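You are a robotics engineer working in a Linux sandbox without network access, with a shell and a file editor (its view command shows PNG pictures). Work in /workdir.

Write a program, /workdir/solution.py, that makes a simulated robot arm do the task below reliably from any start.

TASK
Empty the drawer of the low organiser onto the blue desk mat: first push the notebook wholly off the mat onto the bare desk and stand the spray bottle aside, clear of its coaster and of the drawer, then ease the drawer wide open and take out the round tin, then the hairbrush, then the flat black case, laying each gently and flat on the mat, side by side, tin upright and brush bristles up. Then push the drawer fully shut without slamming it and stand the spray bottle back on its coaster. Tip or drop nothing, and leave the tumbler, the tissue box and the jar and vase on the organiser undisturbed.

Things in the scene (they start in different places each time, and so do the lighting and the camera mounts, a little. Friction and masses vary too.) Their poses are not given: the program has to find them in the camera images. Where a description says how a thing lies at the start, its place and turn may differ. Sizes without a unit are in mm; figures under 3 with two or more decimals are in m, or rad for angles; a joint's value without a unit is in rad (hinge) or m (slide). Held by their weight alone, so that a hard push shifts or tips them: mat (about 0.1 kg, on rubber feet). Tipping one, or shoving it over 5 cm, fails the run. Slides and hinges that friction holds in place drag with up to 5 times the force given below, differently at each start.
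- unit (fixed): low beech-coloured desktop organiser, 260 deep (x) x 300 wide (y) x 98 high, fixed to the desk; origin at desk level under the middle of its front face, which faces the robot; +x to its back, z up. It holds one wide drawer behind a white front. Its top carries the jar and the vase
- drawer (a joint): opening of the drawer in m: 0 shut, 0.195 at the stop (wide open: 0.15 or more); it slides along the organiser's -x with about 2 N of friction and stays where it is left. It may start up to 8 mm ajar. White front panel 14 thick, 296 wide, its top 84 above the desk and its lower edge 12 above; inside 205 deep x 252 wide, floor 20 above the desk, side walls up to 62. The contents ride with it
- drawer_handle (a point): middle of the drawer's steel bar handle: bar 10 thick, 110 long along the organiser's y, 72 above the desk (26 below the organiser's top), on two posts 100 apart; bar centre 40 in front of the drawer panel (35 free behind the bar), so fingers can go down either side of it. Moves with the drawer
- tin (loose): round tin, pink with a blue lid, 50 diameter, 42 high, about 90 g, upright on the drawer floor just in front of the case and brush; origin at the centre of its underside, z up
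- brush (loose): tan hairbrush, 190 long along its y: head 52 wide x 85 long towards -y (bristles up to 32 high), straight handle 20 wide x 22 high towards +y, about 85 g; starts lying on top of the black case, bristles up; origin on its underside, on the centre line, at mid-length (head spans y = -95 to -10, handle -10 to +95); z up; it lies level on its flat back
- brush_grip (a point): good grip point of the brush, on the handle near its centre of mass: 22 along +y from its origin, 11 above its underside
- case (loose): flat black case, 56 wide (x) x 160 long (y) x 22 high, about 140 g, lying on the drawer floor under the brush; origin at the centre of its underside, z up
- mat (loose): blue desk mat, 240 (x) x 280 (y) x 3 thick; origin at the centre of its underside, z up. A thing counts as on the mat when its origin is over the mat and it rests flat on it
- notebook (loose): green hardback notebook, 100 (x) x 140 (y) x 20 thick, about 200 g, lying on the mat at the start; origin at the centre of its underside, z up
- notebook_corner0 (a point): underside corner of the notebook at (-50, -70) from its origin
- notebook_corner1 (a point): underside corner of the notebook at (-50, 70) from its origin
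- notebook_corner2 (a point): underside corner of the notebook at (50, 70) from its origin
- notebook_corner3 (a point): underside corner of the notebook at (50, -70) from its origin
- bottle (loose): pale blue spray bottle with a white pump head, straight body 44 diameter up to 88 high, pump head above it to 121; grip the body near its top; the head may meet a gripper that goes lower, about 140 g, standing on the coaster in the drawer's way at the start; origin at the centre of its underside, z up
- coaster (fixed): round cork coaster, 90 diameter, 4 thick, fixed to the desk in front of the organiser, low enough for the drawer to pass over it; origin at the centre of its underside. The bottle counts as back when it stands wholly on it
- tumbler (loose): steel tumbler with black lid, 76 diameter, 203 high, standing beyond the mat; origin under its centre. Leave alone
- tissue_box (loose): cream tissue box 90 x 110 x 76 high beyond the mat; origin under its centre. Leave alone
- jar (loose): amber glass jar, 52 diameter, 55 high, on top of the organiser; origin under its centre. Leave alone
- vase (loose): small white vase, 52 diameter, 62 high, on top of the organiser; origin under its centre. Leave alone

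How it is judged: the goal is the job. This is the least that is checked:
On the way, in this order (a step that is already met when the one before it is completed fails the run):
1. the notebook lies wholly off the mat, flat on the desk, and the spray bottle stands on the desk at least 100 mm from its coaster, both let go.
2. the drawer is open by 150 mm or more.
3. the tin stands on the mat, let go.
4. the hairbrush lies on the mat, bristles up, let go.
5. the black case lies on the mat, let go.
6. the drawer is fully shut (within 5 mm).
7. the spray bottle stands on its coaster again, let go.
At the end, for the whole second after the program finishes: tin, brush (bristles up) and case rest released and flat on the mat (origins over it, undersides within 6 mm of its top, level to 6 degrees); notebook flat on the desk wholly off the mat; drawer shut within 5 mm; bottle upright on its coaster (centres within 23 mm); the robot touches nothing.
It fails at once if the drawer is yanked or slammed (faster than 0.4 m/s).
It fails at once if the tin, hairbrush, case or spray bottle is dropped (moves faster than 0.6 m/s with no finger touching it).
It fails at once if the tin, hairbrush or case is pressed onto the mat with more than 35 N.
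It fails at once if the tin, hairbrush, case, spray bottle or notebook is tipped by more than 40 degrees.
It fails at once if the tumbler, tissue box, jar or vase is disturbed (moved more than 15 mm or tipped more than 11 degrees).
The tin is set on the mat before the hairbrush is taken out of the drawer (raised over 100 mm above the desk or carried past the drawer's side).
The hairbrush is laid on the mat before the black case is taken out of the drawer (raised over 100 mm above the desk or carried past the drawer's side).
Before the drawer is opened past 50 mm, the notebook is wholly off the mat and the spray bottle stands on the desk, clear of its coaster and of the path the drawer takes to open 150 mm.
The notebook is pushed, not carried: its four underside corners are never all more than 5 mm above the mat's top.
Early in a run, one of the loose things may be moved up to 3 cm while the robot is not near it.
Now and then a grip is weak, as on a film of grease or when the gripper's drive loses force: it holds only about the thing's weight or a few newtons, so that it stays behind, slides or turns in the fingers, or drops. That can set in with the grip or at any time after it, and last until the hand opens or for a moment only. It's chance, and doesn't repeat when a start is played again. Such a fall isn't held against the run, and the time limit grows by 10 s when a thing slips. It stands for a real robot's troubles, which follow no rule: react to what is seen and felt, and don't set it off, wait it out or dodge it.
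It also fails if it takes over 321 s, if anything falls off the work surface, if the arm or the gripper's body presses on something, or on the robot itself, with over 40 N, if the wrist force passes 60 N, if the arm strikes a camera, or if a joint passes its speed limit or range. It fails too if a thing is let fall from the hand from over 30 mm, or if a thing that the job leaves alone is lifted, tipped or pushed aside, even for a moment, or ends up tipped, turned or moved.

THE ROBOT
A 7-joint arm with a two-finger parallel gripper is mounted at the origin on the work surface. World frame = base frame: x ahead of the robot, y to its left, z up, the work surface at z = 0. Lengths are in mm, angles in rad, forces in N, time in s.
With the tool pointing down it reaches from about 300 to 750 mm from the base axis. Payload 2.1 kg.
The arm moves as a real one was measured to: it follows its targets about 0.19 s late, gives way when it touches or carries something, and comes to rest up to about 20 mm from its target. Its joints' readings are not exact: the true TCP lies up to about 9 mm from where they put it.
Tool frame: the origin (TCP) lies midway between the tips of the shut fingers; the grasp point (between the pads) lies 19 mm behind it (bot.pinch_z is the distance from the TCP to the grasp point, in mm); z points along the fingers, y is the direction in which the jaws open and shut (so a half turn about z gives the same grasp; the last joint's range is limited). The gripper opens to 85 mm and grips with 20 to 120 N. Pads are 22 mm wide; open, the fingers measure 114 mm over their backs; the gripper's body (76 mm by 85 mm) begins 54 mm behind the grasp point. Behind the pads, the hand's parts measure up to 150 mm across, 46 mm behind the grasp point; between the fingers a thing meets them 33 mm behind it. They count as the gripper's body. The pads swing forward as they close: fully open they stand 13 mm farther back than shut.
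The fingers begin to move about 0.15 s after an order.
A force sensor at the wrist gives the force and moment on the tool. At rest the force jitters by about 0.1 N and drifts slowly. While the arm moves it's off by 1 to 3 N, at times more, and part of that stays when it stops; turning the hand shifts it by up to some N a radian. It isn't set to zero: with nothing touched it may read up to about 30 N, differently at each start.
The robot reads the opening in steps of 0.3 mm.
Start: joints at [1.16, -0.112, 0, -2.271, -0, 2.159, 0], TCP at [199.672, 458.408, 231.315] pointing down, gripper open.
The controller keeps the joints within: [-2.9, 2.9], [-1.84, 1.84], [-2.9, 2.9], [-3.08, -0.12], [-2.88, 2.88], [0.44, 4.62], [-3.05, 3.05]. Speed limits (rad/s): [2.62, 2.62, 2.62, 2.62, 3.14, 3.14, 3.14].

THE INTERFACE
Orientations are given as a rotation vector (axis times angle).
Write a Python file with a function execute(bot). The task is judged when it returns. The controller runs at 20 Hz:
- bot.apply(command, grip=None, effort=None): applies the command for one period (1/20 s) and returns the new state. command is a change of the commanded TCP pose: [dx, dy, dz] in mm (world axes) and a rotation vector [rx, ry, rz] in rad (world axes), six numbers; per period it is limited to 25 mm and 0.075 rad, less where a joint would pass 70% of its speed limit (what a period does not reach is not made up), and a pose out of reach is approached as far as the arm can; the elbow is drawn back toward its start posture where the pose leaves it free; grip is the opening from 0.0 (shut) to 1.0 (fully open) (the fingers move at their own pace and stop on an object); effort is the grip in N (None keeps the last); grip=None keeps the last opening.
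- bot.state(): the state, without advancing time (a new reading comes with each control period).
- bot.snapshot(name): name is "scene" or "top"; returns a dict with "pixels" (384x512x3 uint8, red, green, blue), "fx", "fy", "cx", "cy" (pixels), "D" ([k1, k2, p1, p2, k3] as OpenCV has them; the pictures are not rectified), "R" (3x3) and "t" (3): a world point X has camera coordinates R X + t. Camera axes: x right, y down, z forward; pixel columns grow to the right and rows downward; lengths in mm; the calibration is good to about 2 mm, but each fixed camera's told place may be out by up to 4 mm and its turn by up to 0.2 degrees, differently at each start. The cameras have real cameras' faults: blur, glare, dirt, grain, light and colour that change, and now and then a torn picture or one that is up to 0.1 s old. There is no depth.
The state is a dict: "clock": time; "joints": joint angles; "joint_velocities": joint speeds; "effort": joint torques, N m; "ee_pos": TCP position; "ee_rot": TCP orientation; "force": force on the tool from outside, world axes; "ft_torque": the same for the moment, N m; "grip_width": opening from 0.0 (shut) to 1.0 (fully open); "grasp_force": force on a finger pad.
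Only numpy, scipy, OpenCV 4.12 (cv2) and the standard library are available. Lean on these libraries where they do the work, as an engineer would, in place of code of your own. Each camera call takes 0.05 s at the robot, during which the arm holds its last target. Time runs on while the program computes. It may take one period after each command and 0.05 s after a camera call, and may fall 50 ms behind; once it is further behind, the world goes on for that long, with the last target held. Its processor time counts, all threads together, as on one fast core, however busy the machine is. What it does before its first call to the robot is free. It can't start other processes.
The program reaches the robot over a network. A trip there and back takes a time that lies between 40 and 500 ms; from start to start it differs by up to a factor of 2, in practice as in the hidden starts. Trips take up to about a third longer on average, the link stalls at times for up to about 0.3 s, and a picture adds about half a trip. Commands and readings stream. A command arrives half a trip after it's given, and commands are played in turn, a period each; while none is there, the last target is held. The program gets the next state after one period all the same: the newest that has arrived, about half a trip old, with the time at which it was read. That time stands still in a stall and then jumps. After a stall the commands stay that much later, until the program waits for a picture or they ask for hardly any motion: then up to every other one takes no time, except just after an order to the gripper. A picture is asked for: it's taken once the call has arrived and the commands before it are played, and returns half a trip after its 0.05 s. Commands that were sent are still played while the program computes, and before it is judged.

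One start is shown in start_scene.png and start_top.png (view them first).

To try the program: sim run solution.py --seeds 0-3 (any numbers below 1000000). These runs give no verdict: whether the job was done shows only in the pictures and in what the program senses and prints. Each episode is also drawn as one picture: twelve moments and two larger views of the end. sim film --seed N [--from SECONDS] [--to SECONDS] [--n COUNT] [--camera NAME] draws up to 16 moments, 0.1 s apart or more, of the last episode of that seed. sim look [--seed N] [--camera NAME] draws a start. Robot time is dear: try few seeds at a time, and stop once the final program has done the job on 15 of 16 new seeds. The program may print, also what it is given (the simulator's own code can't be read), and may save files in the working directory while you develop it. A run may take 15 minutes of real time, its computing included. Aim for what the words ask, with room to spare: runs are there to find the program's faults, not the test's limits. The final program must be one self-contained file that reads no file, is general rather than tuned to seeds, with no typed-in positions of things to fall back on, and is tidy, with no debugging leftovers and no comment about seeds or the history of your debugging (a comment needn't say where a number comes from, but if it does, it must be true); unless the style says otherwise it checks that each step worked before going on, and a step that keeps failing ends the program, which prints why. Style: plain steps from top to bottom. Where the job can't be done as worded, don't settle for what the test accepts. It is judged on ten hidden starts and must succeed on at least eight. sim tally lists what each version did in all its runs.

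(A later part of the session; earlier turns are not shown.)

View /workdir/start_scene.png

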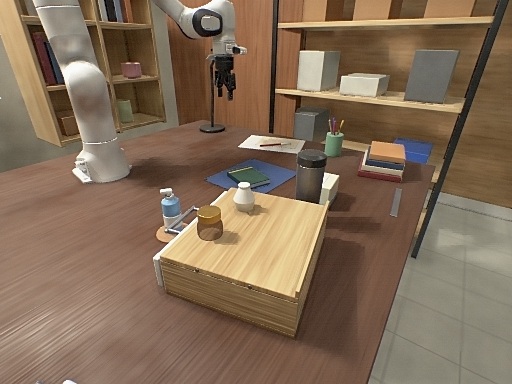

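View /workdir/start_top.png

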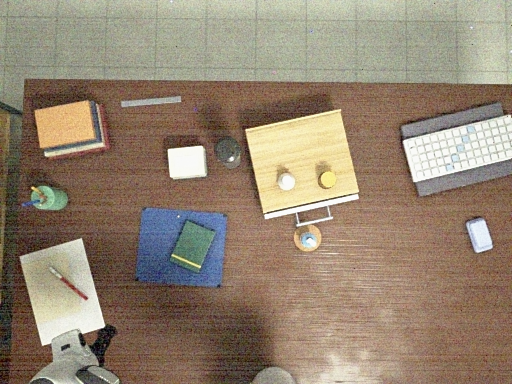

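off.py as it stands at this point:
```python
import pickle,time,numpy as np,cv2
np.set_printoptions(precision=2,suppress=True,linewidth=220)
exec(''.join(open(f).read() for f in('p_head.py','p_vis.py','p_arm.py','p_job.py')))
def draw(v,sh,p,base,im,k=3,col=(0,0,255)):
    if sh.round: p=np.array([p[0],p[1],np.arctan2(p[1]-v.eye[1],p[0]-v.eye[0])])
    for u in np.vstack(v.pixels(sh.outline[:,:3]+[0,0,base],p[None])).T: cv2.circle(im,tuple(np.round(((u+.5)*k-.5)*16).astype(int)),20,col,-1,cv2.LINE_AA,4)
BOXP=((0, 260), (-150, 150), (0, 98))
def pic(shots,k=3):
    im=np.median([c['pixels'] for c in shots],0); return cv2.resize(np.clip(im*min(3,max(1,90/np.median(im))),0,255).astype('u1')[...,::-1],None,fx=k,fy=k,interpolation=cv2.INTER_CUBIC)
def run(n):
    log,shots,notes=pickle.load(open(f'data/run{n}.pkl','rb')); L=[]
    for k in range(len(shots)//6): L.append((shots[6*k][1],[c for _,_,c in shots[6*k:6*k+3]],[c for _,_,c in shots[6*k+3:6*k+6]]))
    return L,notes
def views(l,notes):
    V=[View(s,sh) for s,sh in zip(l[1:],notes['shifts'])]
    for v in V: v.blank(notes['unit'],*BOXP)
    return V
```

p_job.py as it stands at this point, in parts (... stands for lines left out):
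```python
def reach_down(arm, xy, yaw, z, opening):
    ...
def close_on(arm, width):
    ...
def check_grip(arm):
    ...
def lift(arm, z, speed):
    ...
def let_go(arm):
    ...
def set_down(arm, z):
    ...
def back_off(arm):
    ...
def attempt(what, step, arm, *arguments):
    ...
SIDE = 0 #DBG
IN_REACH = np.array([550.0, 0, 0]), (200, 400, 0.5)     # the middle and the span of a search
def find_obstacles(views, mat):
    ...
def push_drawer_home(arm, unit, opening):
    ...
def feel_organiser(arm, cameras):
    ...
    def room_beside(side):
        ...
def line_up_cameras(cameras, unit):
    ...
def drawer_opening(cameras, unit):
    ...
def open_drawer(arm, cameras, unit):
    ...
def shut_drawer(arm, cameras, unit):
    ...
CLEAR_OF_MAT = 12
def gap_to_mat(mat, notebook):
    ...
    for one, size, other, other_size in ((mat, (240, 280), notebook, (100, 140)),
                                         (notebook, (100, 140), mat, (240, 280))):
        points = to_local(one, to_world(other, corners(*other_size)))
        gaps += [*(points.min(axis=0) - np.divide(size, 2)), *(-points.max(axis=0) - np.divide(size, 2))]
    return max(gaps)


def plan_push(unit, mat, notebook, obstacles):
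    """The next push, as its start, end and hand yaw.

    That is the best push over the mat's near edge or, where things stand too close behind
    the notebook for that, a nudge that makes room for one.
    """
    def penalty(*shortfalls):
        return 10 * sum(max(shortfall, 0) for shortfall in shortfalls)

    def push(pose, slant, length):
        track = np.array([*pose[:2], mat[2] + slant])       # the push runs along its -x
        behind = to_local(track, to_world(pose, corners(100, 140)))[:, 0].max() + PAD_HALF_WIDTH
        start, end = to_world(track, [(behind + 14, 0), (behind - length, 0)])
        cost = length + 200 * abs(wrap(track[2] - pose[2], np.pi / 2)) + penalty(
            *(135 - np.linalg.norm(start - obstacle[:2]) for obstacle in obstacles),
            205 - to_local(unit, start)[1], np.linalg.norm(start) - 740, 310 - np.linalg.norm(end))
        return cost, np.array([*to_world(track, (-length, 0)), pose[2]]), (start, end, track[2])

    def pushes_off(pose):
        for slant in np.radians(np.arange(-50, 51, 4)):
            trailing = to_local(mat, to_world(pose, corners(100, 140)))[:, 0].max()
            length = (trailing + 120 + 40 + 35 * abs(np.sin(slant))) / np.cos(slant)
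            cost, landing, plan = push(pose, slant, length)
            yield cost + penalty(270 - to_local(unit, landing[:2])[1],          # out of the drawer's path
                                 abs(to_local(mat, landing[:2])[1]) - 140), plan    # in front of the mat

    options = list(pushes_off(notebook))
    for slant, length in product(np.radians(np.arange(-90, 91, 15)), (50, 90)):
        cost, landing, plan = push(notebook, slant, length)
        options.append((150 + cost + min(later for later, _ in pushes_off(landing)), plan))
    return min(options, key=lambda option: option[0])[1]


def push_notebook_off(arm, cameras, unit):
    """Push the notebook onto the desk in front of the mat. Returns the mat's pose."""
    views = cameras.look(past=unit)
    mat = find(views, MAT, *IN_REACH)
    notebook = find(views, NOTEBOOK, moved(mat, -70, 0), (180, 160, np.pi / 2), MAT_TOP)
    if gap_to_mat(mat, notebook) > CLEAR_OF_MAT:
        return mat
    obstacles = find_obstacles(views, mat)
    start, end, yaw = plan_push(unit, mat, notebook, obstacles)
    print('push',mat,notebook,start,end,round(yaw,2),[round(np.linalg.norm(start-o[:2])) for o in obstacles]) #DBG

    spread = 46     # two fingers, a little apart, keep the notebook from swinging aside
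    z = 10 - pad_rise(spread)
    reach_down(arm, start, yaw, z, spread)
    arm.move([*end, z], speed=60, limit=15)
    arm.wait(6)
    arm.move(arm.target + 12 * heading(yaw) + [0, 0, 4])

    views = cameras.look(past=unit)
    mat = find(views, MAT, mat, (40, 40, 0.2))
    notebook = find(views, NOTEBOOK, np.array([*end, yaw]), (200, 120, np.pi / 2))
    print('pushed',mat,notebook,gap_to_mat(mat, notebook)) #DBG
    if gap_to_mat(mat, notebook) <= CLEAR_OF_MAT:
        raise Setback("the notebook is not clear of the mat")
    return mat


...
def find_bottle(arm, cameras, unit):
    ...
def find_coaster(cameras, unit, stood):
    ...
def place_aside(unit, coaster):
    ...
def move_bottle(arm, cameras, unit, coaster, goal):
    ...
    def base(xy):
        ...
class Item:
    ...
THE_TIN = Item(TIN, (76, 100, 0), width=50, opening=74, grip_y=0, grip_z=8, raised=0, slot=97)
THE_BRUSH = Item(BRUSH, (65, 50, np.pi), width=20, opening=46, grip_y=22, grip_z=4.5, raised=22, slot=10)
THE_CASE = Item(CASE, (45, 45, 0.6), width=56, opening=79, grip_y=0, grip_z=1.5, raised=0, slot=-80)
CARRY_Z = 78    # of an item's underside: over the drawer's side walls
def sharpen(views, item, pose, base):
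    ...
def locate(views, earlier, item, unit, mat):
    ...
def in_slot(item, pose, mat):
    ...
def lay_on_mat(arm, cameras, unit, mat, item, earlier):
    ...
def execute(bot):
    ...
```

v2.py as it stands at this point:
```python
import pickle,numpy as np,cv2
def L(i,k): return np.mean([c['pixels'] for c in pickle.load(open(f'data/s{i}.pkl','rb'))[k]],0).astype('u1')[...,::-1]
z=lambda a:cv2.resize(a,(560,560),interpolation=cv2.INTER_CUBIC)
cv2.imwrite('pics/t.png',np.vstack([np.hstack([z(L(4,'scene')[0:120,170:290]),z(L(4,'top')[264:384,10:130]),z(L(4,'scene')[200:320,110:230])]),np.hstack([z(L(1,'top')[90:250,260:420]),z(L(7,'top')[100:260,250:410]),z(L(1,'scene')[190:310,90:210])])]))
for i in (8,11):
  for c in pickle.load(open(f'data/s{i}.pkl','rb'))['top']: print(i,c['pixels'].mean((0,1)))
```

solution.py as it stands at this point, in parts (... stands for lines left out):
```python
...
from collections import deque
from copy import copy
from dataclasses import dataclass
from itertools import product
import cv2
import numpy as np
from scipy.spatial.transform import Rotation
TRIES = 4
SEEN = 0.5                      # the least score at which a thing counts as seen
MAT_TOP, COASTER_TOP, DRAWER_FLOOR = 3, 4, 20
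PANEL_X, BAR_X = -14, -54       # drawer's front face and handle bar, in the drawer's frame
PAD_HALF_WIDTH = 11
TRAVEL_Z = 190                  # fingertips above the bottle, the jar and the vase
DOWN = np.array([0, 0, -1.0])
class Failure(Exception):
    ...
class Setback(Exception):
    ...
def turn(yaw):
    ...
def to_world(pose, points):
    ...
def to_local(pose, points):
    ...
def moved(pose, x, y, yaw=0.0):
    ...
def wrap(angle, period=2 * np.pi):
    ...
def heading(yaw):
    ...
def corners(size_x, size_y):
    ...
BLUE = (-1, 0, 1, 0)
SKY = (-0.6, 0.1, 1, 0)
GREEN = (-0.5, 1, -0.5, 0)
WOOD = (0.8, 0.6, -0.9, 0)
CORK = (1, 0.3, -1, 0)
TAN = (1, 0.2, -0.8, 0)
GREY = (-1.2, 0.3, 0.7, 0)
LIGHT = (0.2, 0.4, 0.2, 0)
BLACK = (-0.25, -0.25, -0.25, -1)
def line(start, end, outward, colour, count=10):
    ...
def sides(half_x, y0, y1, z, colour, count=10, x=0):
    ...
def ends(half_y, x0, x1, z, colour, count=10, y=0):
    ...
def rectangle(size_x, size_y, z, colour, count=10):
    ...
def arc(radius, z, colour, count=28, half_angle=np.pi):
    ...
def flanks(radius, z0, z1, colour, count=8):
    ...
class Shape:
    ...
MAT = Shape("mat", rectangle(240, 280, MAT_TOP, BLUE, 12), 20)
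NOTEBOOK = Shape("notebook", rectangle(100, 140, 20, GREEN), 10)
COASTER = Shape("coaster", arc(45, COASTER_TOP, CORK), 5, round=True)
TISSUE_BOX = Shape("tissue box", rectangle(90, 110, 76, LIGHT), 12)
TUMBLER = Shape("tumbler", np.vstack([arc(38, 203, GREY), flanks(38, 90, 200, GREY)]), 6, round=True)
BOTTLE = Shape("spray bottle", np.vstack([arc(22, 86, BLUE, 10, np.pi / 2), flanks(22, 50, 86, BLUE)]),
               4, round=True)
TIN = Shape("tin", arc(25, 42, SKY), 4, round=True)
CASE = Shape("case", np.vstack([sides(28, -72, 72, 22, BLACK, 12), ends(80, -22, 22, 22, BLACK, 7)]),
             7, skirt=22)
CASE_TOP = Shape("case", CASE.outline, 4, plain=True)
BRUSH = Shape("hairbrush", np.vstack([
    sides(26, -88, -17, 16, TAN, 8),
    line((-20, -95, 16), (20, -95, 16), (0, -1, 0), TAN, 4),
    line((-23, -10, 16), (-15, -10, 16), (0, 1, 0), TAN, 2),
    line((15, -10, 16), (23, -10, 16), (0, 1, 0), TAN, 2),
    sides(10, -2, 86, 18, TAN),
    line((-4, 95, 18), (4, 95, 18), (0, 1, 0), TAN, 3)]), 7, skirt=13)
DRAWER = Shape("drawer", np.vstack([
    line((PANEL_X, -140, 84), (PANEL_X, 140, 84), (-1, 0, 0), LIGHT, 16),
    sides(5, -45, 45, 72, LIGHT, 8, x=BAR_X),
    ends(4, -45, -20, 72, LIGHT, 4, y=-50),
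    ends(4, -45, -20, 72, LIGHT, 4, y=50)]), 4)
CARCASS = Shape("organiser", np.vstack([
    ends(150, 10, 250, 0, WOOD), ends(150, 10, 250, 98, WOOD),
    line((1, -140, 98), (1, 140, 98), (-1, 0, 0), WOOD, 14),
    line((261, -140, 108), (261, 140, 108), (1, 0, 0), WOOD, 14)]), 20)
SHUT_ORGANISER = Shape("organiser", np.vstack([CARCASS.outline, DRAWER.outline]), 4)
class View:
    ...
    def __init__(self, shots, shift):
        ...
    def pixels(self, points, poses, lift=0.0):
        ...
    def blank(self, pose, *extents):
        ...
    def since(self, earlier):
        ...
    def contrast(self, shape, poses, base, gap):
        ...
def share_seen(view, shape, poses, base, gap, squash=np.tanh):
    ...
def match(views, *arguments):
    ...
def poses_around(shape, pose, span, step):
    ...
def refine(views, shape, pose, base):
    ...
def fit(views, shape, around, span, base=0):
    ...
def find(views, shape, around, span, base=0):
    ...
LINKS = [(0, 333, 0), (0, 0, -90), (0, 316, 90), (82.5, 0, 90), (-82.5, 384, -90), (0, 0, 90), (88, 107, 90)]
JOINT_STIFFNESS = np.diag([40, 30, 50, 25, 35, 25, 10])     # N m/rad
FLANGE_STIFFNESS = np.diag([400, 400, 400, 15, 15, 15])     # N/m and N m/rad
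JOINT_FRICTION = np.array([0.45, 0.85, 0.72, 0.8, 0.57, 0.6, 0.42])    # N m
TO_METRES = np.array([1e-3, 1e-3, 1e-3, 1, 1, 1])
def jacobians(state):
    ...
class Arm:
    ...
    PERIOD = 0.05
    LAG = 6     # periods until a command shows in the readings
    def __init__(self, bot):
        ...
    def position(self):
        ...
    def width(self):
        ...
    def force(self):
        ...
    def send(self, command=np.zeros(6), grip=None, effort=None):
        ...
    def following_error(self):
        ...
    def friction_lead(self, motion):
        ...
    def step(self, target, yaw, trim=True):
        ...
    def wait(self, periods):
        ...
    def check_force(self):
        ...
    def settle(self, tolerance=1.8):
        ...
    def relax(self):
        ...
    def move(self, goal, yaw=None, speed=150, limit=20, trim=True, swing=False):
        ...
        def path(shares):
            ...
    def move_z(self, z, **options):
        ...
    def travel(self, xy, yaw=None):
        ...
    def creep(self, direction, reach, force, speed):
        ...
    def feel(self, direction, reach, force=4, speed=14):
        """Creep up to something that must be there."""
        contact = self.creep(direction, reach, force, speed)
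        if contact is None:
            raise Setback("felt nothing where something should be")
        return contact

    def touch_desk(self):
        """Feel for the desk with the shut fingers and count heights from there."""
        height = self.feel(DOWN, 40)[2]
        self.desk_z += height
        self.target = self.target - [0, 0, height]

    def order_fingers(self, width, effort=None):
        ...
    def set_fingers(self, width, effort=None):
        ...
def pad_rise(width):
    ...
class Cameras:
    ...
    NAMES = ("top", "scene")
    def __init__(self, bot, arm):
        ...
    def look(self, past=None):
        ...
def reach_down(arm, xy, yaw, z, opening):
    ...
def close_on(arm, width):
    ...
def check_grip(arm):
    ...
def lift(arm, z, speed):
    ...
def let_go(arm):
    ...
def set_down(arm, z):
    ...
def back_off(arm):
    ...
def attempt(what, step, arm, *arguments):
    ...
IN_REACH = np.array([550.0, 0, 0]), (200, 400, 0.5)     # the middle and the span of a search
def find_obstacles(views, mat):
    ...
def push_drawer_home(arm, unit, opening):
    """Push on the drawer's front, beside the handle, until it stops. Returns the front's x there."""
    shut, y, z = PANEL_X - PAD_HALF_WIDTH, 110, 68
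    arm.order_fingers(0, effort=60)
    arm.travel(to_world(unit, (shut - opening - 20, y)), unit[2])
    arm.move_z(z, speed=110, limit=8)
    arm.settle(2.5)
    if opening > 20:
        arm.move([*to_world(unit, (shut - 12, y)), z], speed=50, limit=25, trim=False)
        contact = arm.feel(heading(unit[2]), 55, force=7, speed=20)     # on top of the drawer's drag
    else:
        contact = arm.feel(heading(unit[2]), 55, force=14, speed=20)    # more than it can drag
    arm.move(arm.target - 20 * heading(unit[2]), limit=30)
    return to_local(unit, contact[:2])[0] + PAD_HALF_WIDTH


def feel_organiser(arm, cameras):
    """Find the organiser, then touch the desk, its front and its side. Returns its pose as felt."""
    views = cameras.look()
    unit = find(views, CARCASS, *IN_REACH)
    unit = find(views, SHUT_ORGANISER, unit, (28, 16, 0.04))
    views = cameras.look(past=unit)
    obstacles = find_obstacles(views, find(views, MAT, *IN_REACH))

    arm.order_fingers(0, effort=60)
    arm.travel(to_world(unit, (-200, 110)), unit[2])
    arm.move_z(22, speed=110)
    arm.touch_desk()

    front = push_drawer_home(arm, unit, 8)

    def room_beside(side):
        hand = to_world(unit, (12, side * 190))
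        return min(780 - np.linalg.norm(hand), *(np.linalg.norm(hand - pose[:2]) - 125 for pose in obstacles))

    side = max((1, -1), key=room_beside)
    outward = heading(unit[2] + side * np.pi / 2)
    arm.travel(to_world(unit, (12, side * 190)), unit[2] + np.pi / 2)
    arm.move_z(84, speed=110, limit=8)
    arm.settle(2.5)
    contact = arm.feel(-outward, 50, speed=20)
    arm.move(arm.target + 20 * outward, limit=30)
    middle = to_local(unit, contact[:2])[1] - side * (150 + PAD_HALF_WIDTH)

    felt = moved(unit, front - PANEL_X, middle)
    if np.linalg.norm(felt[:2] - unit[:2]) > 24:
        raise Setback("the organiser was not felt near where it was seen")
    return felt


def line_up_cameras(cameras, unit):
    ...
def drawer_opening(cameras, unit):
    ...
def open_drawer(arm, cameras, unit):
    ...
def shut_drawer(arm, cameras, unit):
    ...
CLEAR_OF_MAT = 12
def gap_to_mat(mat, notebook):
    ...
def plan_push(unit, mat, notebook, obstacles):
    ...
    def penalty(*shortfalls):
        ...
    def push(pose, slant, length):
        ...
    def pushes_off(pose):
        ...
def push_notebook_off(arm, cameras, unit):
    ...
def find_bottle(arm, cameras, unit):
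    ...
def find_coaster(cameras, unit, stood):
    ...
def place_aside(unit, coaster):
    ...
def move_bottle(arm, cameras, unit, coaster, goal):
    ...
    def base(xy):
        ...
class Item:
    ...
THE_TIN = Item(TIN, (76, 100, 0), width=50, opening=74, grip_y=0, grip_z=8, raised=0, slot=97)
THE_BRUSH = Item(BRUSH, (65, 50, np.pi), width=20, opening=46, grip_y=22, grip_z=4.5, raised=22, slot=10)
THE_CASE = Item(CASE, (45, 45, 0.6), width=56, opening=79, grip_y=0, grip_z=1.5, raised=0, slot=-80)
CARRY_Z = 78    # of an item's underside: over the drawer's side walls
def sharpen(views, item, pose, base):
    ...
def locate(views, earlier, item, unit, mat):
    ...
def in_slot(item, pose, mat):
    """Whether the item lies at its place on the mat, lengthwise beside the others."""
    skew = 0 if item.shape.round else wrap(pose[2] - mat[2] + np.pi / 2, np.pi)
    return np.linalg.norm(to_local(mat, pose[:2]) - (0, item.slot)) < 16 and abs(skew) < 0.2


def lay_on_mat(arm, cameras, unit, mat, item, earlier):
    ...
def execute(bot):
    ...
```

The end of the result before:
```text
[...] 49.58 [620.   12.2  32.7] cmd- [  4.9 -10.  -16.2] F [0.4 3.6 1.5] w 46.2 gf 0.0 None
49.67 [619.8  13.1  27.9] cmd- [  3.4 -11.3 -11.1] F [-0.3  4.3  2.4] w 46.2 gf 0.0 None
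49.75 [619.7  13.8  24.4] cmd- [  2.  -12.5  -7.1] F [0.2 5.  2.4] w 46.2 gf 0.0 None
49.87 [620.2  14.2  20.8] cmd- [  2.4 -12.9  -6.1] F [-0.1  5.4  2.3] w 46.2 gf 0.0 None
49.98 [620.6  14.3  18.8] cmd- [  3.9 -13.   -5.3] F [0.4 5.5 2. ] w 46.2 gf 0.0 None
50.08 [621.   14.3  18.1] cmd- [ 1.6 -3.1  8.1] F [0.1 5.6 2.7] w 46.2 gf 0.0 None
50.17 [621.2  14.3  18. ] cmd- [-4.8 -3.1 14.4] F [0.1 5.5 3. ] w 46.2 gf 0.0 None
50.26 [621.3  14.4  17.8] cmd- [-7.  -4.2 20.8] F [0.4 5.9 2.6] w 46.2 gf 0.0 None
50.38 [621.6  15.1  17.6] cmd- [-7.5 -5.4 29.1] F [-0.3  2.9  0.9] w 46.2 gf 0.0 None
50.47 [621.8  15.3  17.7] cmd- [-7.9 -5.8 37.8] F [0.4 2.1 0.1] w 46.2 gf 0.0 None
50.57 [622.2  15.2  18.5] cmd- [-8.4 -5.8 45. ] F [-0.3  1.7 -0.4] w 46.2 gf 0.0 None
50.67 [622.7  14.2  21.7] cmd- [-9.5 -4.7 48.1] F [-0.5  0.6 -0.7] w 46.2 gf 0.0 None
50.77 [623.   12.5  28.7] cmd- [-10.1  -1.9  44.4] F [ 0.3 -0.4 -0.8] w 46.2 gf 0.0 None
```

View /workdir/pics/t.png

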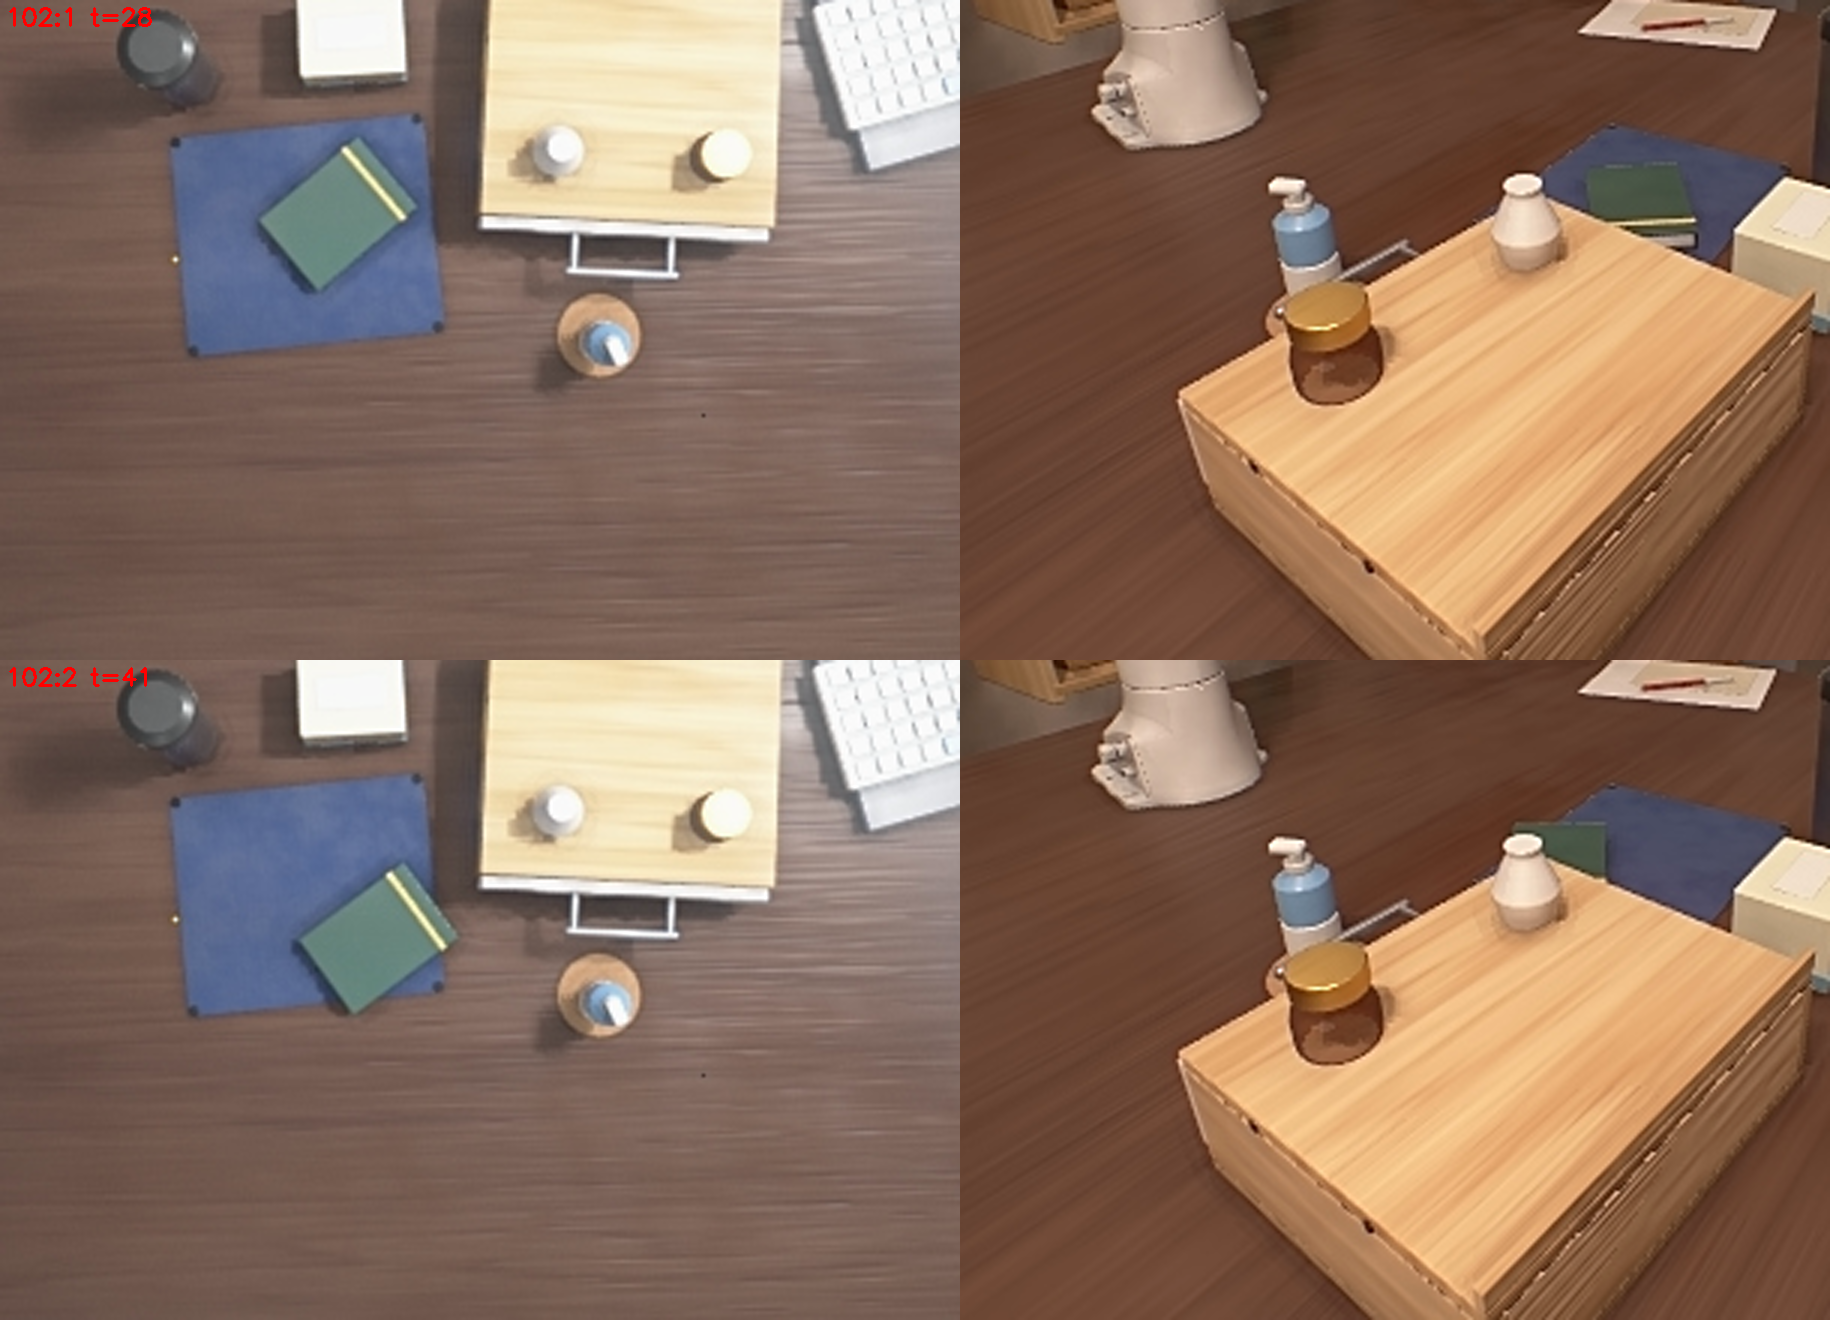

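```bash
cd /workdir; python3 - <<'E'
s=open('p_head.py').read()
s=s.rstrip('\n')+'''


def distance_to_box(pose, size, points):
    """From the nearest of the points to a rectangle centred on the pose; below 0 inside it."""
    beyond = np.abs(to_local(pose, points)) - np.divide(size, 2)
    return np.min(np.linalg.norm(beyond.clip(0), axis=1) + beyond.max(axis=1).clip(None, 0))

'''
open('p_head.py','w').write(s)
s=open('p_job.py').read()
a=s.index('def plan_push('); b=s.index('def push_notebook_off')
s=s[:a]+'''def room_for_hand(track, places, unit, tumbler, tissue_box):
    """The least gap between the hand, at these places along the track, and the things that stand up."""
    hand = to_world(track, list(product(places, (-32, 0, 32))))     # discs of radius 40 cover the gripper
    wrist = to_world(track, [(x + 39, -39) for x in places])        # and the bulge on the wrist above it
    return min(distance_to_box(moved(unit, 123, 0), (274, 300), hand),
               distance_to_box(tissue_box, (90, 110), hand),
               np.linalg.norm(np.vstack([hand, wrist]) - tumbler[:2], axis=1).min() - 45) - 40


def plan_push(unit, mat, notebook, obstacles):
    """The next push, as its start, end and hand yaw.

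    That is the best push over the mat's near edge or, where things stand too close to the
    notebook for that, a nudge that makes room for one.
    """
    def penalty(*shortfalls):
        return sum(max(shortfall, 0) for shortfall in shortfalls)

    def push(pose, slant, length):
        track = np.array([*pose[:2], mat[2] + slant])       # the push runs along its -x
        behind = to_local(track, to_world(pose, corners(100, 140)))[:, 0].max() + PAD_HALF_WIDTH
        places = np.linspace(behind + 14, behind - length, 6)
        start, end = to_world(track, [(places[0], 0), (places[-1], 0)])
        room = room_for_hand(track, places, unit, *obstacles)
        cost = (length + 200 * abs(wrap(track[2] - pose[2], np.pi / 2))
                + 10 * penalty(25 - room, np.linalg.norm(start) - 740, 310 - np.linalg.norm(end))
                + 200 * penalty(12 - room))
        return cost, np.array([*to_world(track, (-length, 0)), pose[2]]), (start, end, track[2])

    def pushes_off(pose):
        for slant in np.radians(np.arange(-48, 49, 4)):
            trailing = to_local(mat, to_world(pose, corners(100, 140)))[:, 0].max()
            length = (trailing + 120 + 40 + 35 * abs(np.sin(slant))) / np.cos(slant)
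            cost, landing, plan = push(pose, slant, length)
            into_drawer_path = 260 - to_local(unit, landing[:2])[1]
            beside_mat = abs(to_local(mat, landing[:2])[1]) - 140
            yield cost + 15 * penalty(into_drawer_path, beside_mat), plan

    options = list(pushes_off(notebook))
    for slant, length in product(np.radians(np.arange(-90, 91, 10)), (45, 90)):
        cost, landing, plan = push(notebook, slant, length)
        options.append((150 + cost + min(later for later, _ in pushes_off(landing)), plan))
    return min(options, key=lambda option: option[0])[1]


'''+s[b:]
open('p_job.py','w').write(s)
E
cat > mc.py <<'E'
from off import *
from multiprocessing import Pool
def outline(p,sx,sy):
    c=corners(sx,sy); return to_world(p,np.vstack([np.linspace(c[i],c[(i+1)%4],12) for i in range(4)]))
def sim(u,m,n,ob):
    rooms=[];R=[]
    for k in range(4):
        st,en,y=plan_push(u,m,n,ob); tr=np.array([*st,y]); L=np.linalg.norm(st-en)
        rooms.append(room_for_hand(tr,np.linspace(0,-L,12),u,*ob)); R+= [np.linalg.norm(st),np.linalg.norm(en)]
        n=np.array([*(n[:2]-heading(y)[:2]*(L-14)),n[2]])
        if gap_to_mat(m,n)>12: break
    c=to_world(n,corners(100,140))
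    return k+1,min(rooms),max(R),min(R),to_local(u,c)[:,1].min(),c[:,1].max(),np.linalg.norm(outline(n,100,140),axis=1).min(),gap_to_mat(m,n)
def one(seed):
    r=np.random.default_rng(seed)
    while True:
        m=r.uniform([400,110,-.13],[600,290,.13]); u=r.uniform([550,-275,-.3],[680,-130,.33]); t=r.uniform([710,80,0],[805,310,0]); b=r.uniform([730,80,-.3],[800,305,.3])
        n=moved(m,*r.uniform([-70,-90],[70,90]),r.uniform(0,np.pi))
        if np.any(np.abs(to_local(m,to_world(n,corners(100,140))))>[116,136]): continue
        if distance_to_box(moved(u,20,0),(480,300),outline(m,240,280))<25: continue
        if distance_to_box(m,(240,280),t[None,:2])<55 or distance_to_box(m,(240,280),outline(b,90,110))<20 or distance_to_box(b,(90,110),t[None,:2])<55: continue
        return sim(u,m,n,[t,b])
if __name__=='__main__':
    L,no=run(102); u=no['unit']; V=views(L[1],no); m=find(V,MAT,*IN_REACH); n=find(V,NOTEBOOK,m,(180,160,1.57),3); ob=find_obstacles(V,m)
    t=time.time(); print(plan_push(u,m,n,ob),time.time()-t,np.array(sim(u,m,n,ob)))
    A=np.array(Pool(4).map(one,range(600))); print('pushes',np.bincount(A[:,0].astype(int)))
    for i,nm in enumerate('room rmax rmin y_unit ymax base gap'.split()): print(nm,np.percentile(A[:,i+1],[0,.5,1,2,5,50,99,100]))
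E
OMP_NUM_THREADS=1 python3 mc.py
```

```text
(array([654.91, 162.11]), array([612.72, 120.86]), np.float64(0.7740245579405889)) 0.5326616764068604 [  2.    21.87 676.12 435.99 182.04 173.96 274.58  44.87]
pushes [  0 559  39   2]
room [-23.55  12.69  13.12  15.29  19.44  82.54 197.93 233.4 ]
rmax [448.   476.4  488.72 501.01 516.64 607.18 732.06 759.87]
rmin [276.63 308.08 308.97 309.95 312.65 390.04 505.33 535.17]
y_unit [174.04 180.45 181.07 183.71 194.56 371.11 575.8  667.61]
ymax [101.94 112.81 121.71 138.19 162.6  300.32 485.07 536.4 ]
base [142.13 150.96 153.51 155.33 164.69 264.94 412.8  445.16]
gap [40.   40.   40.   40.   40.   49.65 62.78 64.56]
```

```bash
cd /workdir; cat p_head.py p_vis.py p_arm.py p_job.py | grep -v '#DBG' > solution.py; md5sum solution.py; time sim run solution.py --seeds 102,104-107
```

```text
38857d6954d1cc318b504ed7579827eb  solution.py
seed 102: ran (217.4 s, 4.21 s of it while the program computed)
  peaks (forces smoothed over 0.04 s; joint_speed as a share of its limit): {'wrist_N': 21.33, 'joint_speed': 0.56}
  printed:
    Trying to push the notebook off the mat: the notebook is not clear of the mat.
    Done: every step was checked.
seed 104: ran (205.72 s, 4.35 s of it while the program computed)
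  peaks (forces smoothed over 0.04 s; joint_speed as a share of its limit): {'wrist_N': 18.09, 'joint_speed': 0.6}
  printed:
    Done: every step was checked.
seed 105: ran (222.49 s, 3.7 s of it while the program computed)
  peaks (forces smoothed over 0.04 s; joint_speed as a share of its limit): {'wrist_N': 22.0, 'joint_speed': 0.58}
  printed:
    Trying to shut the drawer: the hand met something.
    Done: every step was checked.
seed 106: ran (198.87 s, 4.01 s of it while the program computed)
  peaks (forces smoothed over 0.04 s; joint_speed as a share of its limit): {'wrist_N': 21.55, 'joint_speed': 0.54}
  printed:
    Done: every step was checked.
seed 107: ran (197.52 s, 3.99 s of it while the program computed)
  peaks (forces smoothed over 0.04 s; joint_speed as a share of its limit): {'wrist_N': 20.06, 'joint_speed': 0.56}
  printed:
    Trying to lay out the case: the case does not lie in its place.
    Done: every step was checked.
seed 102 drawn, picture: /workdir/pics/film_36_102.png
seed 104 drawn, picture: /workdir/pics/film_36_104.png
seed 105 drawn, picture: /workdir/pics/film_36_105.png
seed 106 drawn, picture: /workdir/pics/film_36_106.png
seed 107 drawn, picture: /workdir/pics/film_36_107.png
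5 run

real	15m28.521s
user	0m0.094s
sys	0m0.014s
```

```bash
cd /workdir; cat > ends.py <<'E'
import cv2,numpy as np,sys,glob,os
ims=[]
for s in sys.argv[1:]:
    im=cv2.imread(max(glob.glob(f'pics/film_*_{s}.png'),key=os.path.getmtime))[675:]
    im=np.hstack([cv2.resize(im[110:430,100:500],None,fx=1.25,fy=1.25),cv2.resize(im[130:450,700:1050],None,fx=1.25,fy=1.25)]); cv2.putText(im,s,(5,25),0,.9,(0,0,255),2); ims.append(im)
if len(ims)%2: ims.append(ims[0]*0)
cv2.imwrite('pics/t.png',np.vstack([np.hstack(ims[i:i+2]) for i in range(0,len(ims),2)]))
E
python3 ends.py 102 104 105 106 107; sim film --seed 105 --from 160 --to 190 --n 16 --camera scene
```

View /workdir/pics/t.png

```text
picture: /workdir/pics/part_1_105.png
```

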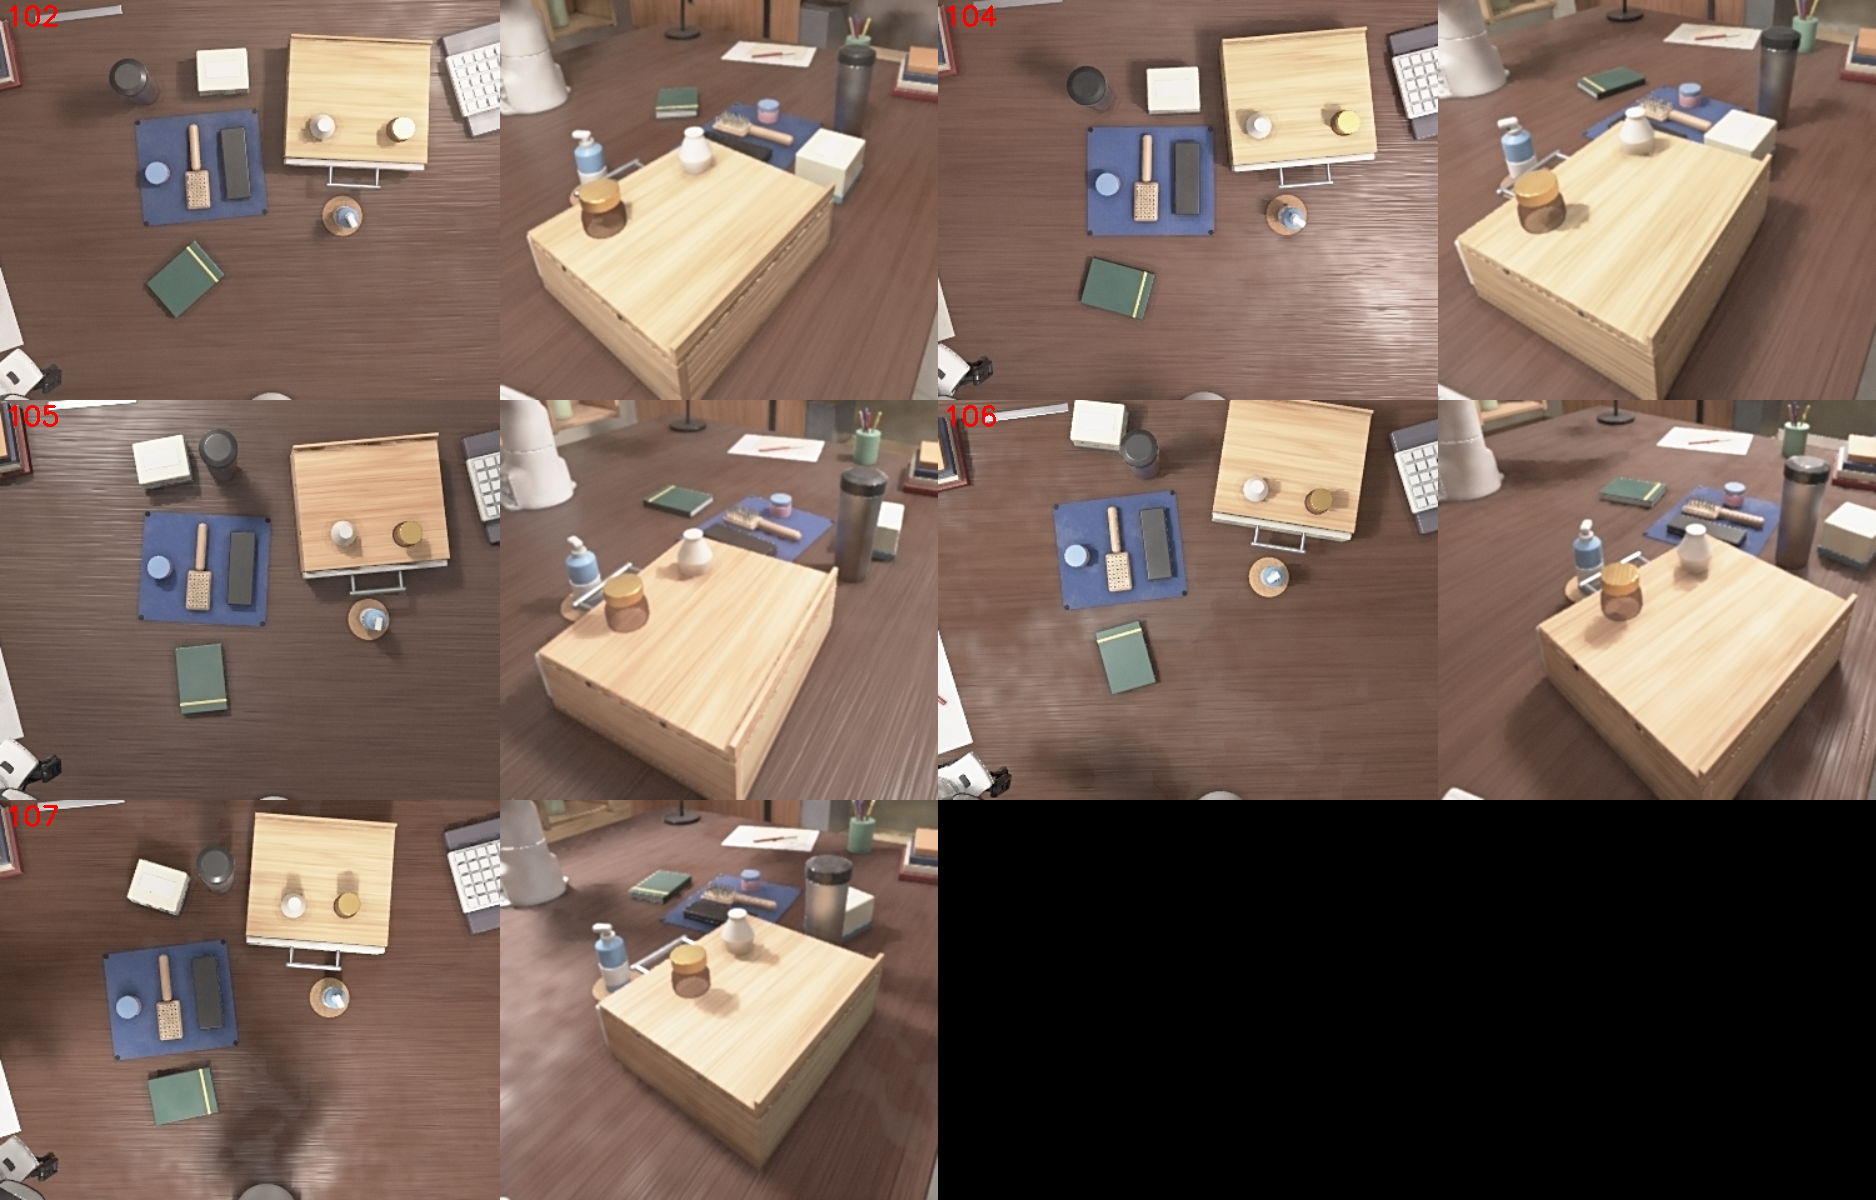

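View /workdir/pics/part_1_105.png

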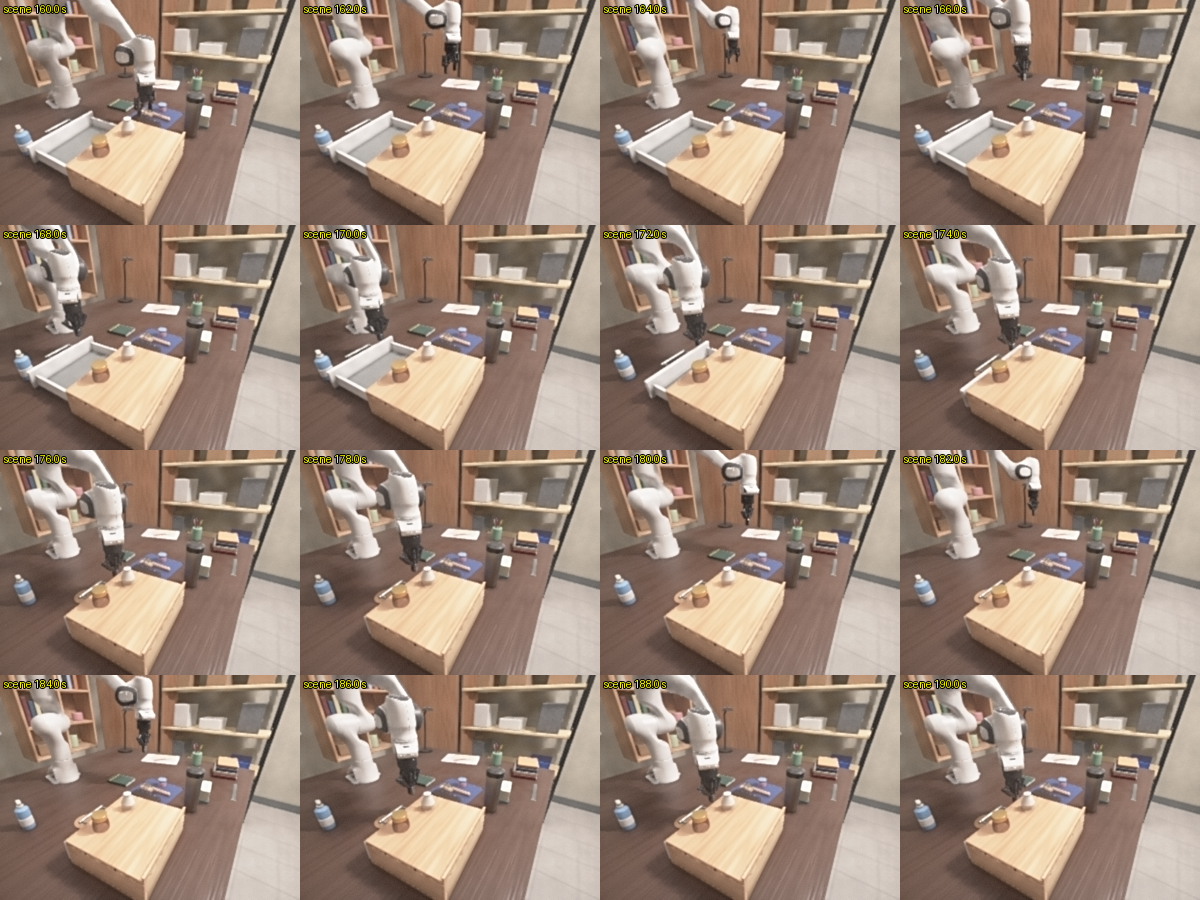

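```bash
cd /workdir; cat > tq.py <<'E'
from off import *
for n in (1,2,3,4,5,8,9,11):
    log,_,no=pickle.load(open(f'data/run{n}.pkl','rb')); u=no['unit']; S=[l[2] for l in log]
    w=np.array([85*s['grip_width'] for s in S]); g=np.array([s['grasp_force'] for s in S]); P=np.array([s['ee_pos'] for s in S]); F=np.array([s['force'] for s in S]); T=np.array([s['ft_torque'] for s in S])
    for nm,W in(('brush',18.7),('case',54.6)):
        h=(abs(w-W)<1)&(g>15); st=np.where(h[1:]&~h[:-1])[0]
        for i in st:
            if not h[i+1:i+60].all(): continue
            up=i+np.argmax(P[i:i+80,2]>79); a=slice(i-16,i-6); b=slice(up,up+8)
            dF=F[b].mean(0)-F[a].mean(0); dT=T[b].mean(0)-T[a].mean(0); tx=dT@heading(u[2])
            print(n,nm,'dFz %.2f'%dF[2],'dFy %.2f'%(dF@heading(u[2]+1.57)),'Tx %.1f Nmm'%(tx*1e3),'Ty %.1f'%(1e3*dT@heading(u[2]+1.57)),'noise %.1f'%(1e3*T[a].std(0).mean()))
E
python3 tq.py | sort -s -k2,2
```

```text
1 brush dFz -0.51 dFy -0.00 Tx 10.4 Nmm Ty -6.9 noise 3.1
2 brush dFz -0.62 dFy 0.01 Tx 0.0 Nmm Ty 6.1 noise 6.3
3 brush dFz -0.55 dFy -0.26 Tx -4.3 Nmm Ty -2.4 noise 7.3
4 brush dFz -0.16 dFy -0.62 Tx -40.1 Nmm Ty -30.9 noise 8.8
5 brush dFz -0.57 dFy 0.09 Tx 11.2 Nmm Ty -9.5 noise 5.9
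5 brush dFz -0.60 dFy 0.13 Tx 9.1 Nmm Ty 2.9 noise 6.3
8 brush dFz -0.71 dFy -0.03 Tx -12.5 Nmm Ty -4.1 noise 6.0
9 brush dFz -0.58 dFy -0.31 Tx -0.2 Nmm Ty -0.4 noise 6.0
11 brush dFz -0.66 dFy -0.05 Tx 5.1 Nmm Ty 1.5 noise 4.9
1 case dFz -1.54 dFy -0.44 Tx -73.6 Nmm Ty -3.4 noise 5.2
2 case dFz -1.39 dFy -0.15 Tx -14.7 Nmm Ty -2.3 noise 7.0
3 case dFz -0.98 dFy -0.05 Tx -5.9 Nmm Ty 11.0 noise 5.7
4 case dFz -1.09 dFy 0.09 Tx -34.3 Nmm Ty -12.2 noise 6.8
4 case dFz -0.86 dFy 0.02 Tx -11.7 Nmm Ty 0.7 noise 6.4
5 case dFz -1.77 dFy 0.44 Tx -22.0 Nmm Ty -41.4 noise 7.6
8 case dFz -1.07 dFy 0.22 Tx 5.1 Nmm Ty -27.9 noise 7.2
9 case dFz -1.04 dFy -0.12 Tx -40.8 Nmm Ty -13.9 noise 9.1
11 case dFz -1.41 dFy -0.61 Tx -57.9 Nmm Ty 3.5 noise 7.3
```

```bash
cd /workdir; python3 - <<'E'
s=open('p_arm.py').read()
s=s.replace('''    def touch_desk''','''    def draw_back(self, direction):
        """Leave a surface that was felt along a direction, and let the force die away."""
        self.move(self.target - 20 * direction, limit=40)
        self.wait(6)

    def touch_desk''').replace("        self.target = self.target - [0, 0, height]\n","        self.target = self.target - [0, 0, height]\n        self.draw_back(DOWN)\n")
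open('p_arm.py','w').write(s)
s=open('p_job.py').read()
s=s.replace("    arm.move(arm.target - 20 * heading(unit[2]), limit=30)\n","    arm.draw_back(heading(unit[2]))\n").replace("    arm.move(arm.target + 20 * outward, limit=30)\n","    arm.draw_back(-outward)\n")
s=s.replace("    return np.linalg.norm(to_local(mat, pose[:2]) - (0, item.slot)) < 16 and abs(skew) < 0.2","    x, y = to_local(mat, pose[:2])\n    return abs(x) < 22 and abs(y - item.slot) < 14 and abs(skew) < 0.2")
open('p_job.py','w').write(s)
E
cat p_head.py p_vis.py p_arm.py p_job.py | grep -v '#DBG' > solution.py; md5sum solution.py; time sim run solution.py --seeds 200-203; python3 ends.py 200 201 202 203
```

View /workdir/pics/t.png

```text
8609472bf2ebd7d6b8bbf2be46072fcc  solution.py
seed 200: ran (199.15 s, 3.71 s of it while the program computed)
  peaks (forces smoothed over 0.04 s; joint_speed as a share of its limit): {'wrist_N': 20.05, 'joint_speed': 0.54}
  printed:
    Done: every step was checked.
seed 201: ran (203.11 s, 2.92 s of it while the program computed)
  peaks (forces smoothed over 0.04 s; joint_speed as a share of its limit): {'wrist_N': 21.94, 'joint_speed': 0.54}
  printed:
    Done: every step was checked.
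seed 202: ran (219.55 s, 4.49 s of it while the program computed)
  peaks (forces smoothed over 0.04 s; joint_speed as a share of its limit): {'wrist_N': 18.08, 'joint_speed': 0.54}
  printed:
    Trying to push the notebook off the mat: the notebook is not clear of the mat.
    Done: every step was checked.
seed 203: ran (208.61 s, 3.61 s of it while the program computed)
  peaks (forces smoothed over 0.04 s; joint_speed as a share of its limit): {'wrist_N': 18.57, 'joint_speed': 0.56}
  printed:
    Done: every step was checked.
seed 200 drawn, picture: /workdir/pics/film_40_200.png
seed 201 drawn, picture: /workdir/pics/film_40_201.png
seed 202 drawn, picture: /workdir/pics/film_40_202.png
seed 203 drawn, picture: /workdir/pics/film_40_203.png
4 run

real	9m1.332s
user	0m0.050s
sys	0m0.028s
```

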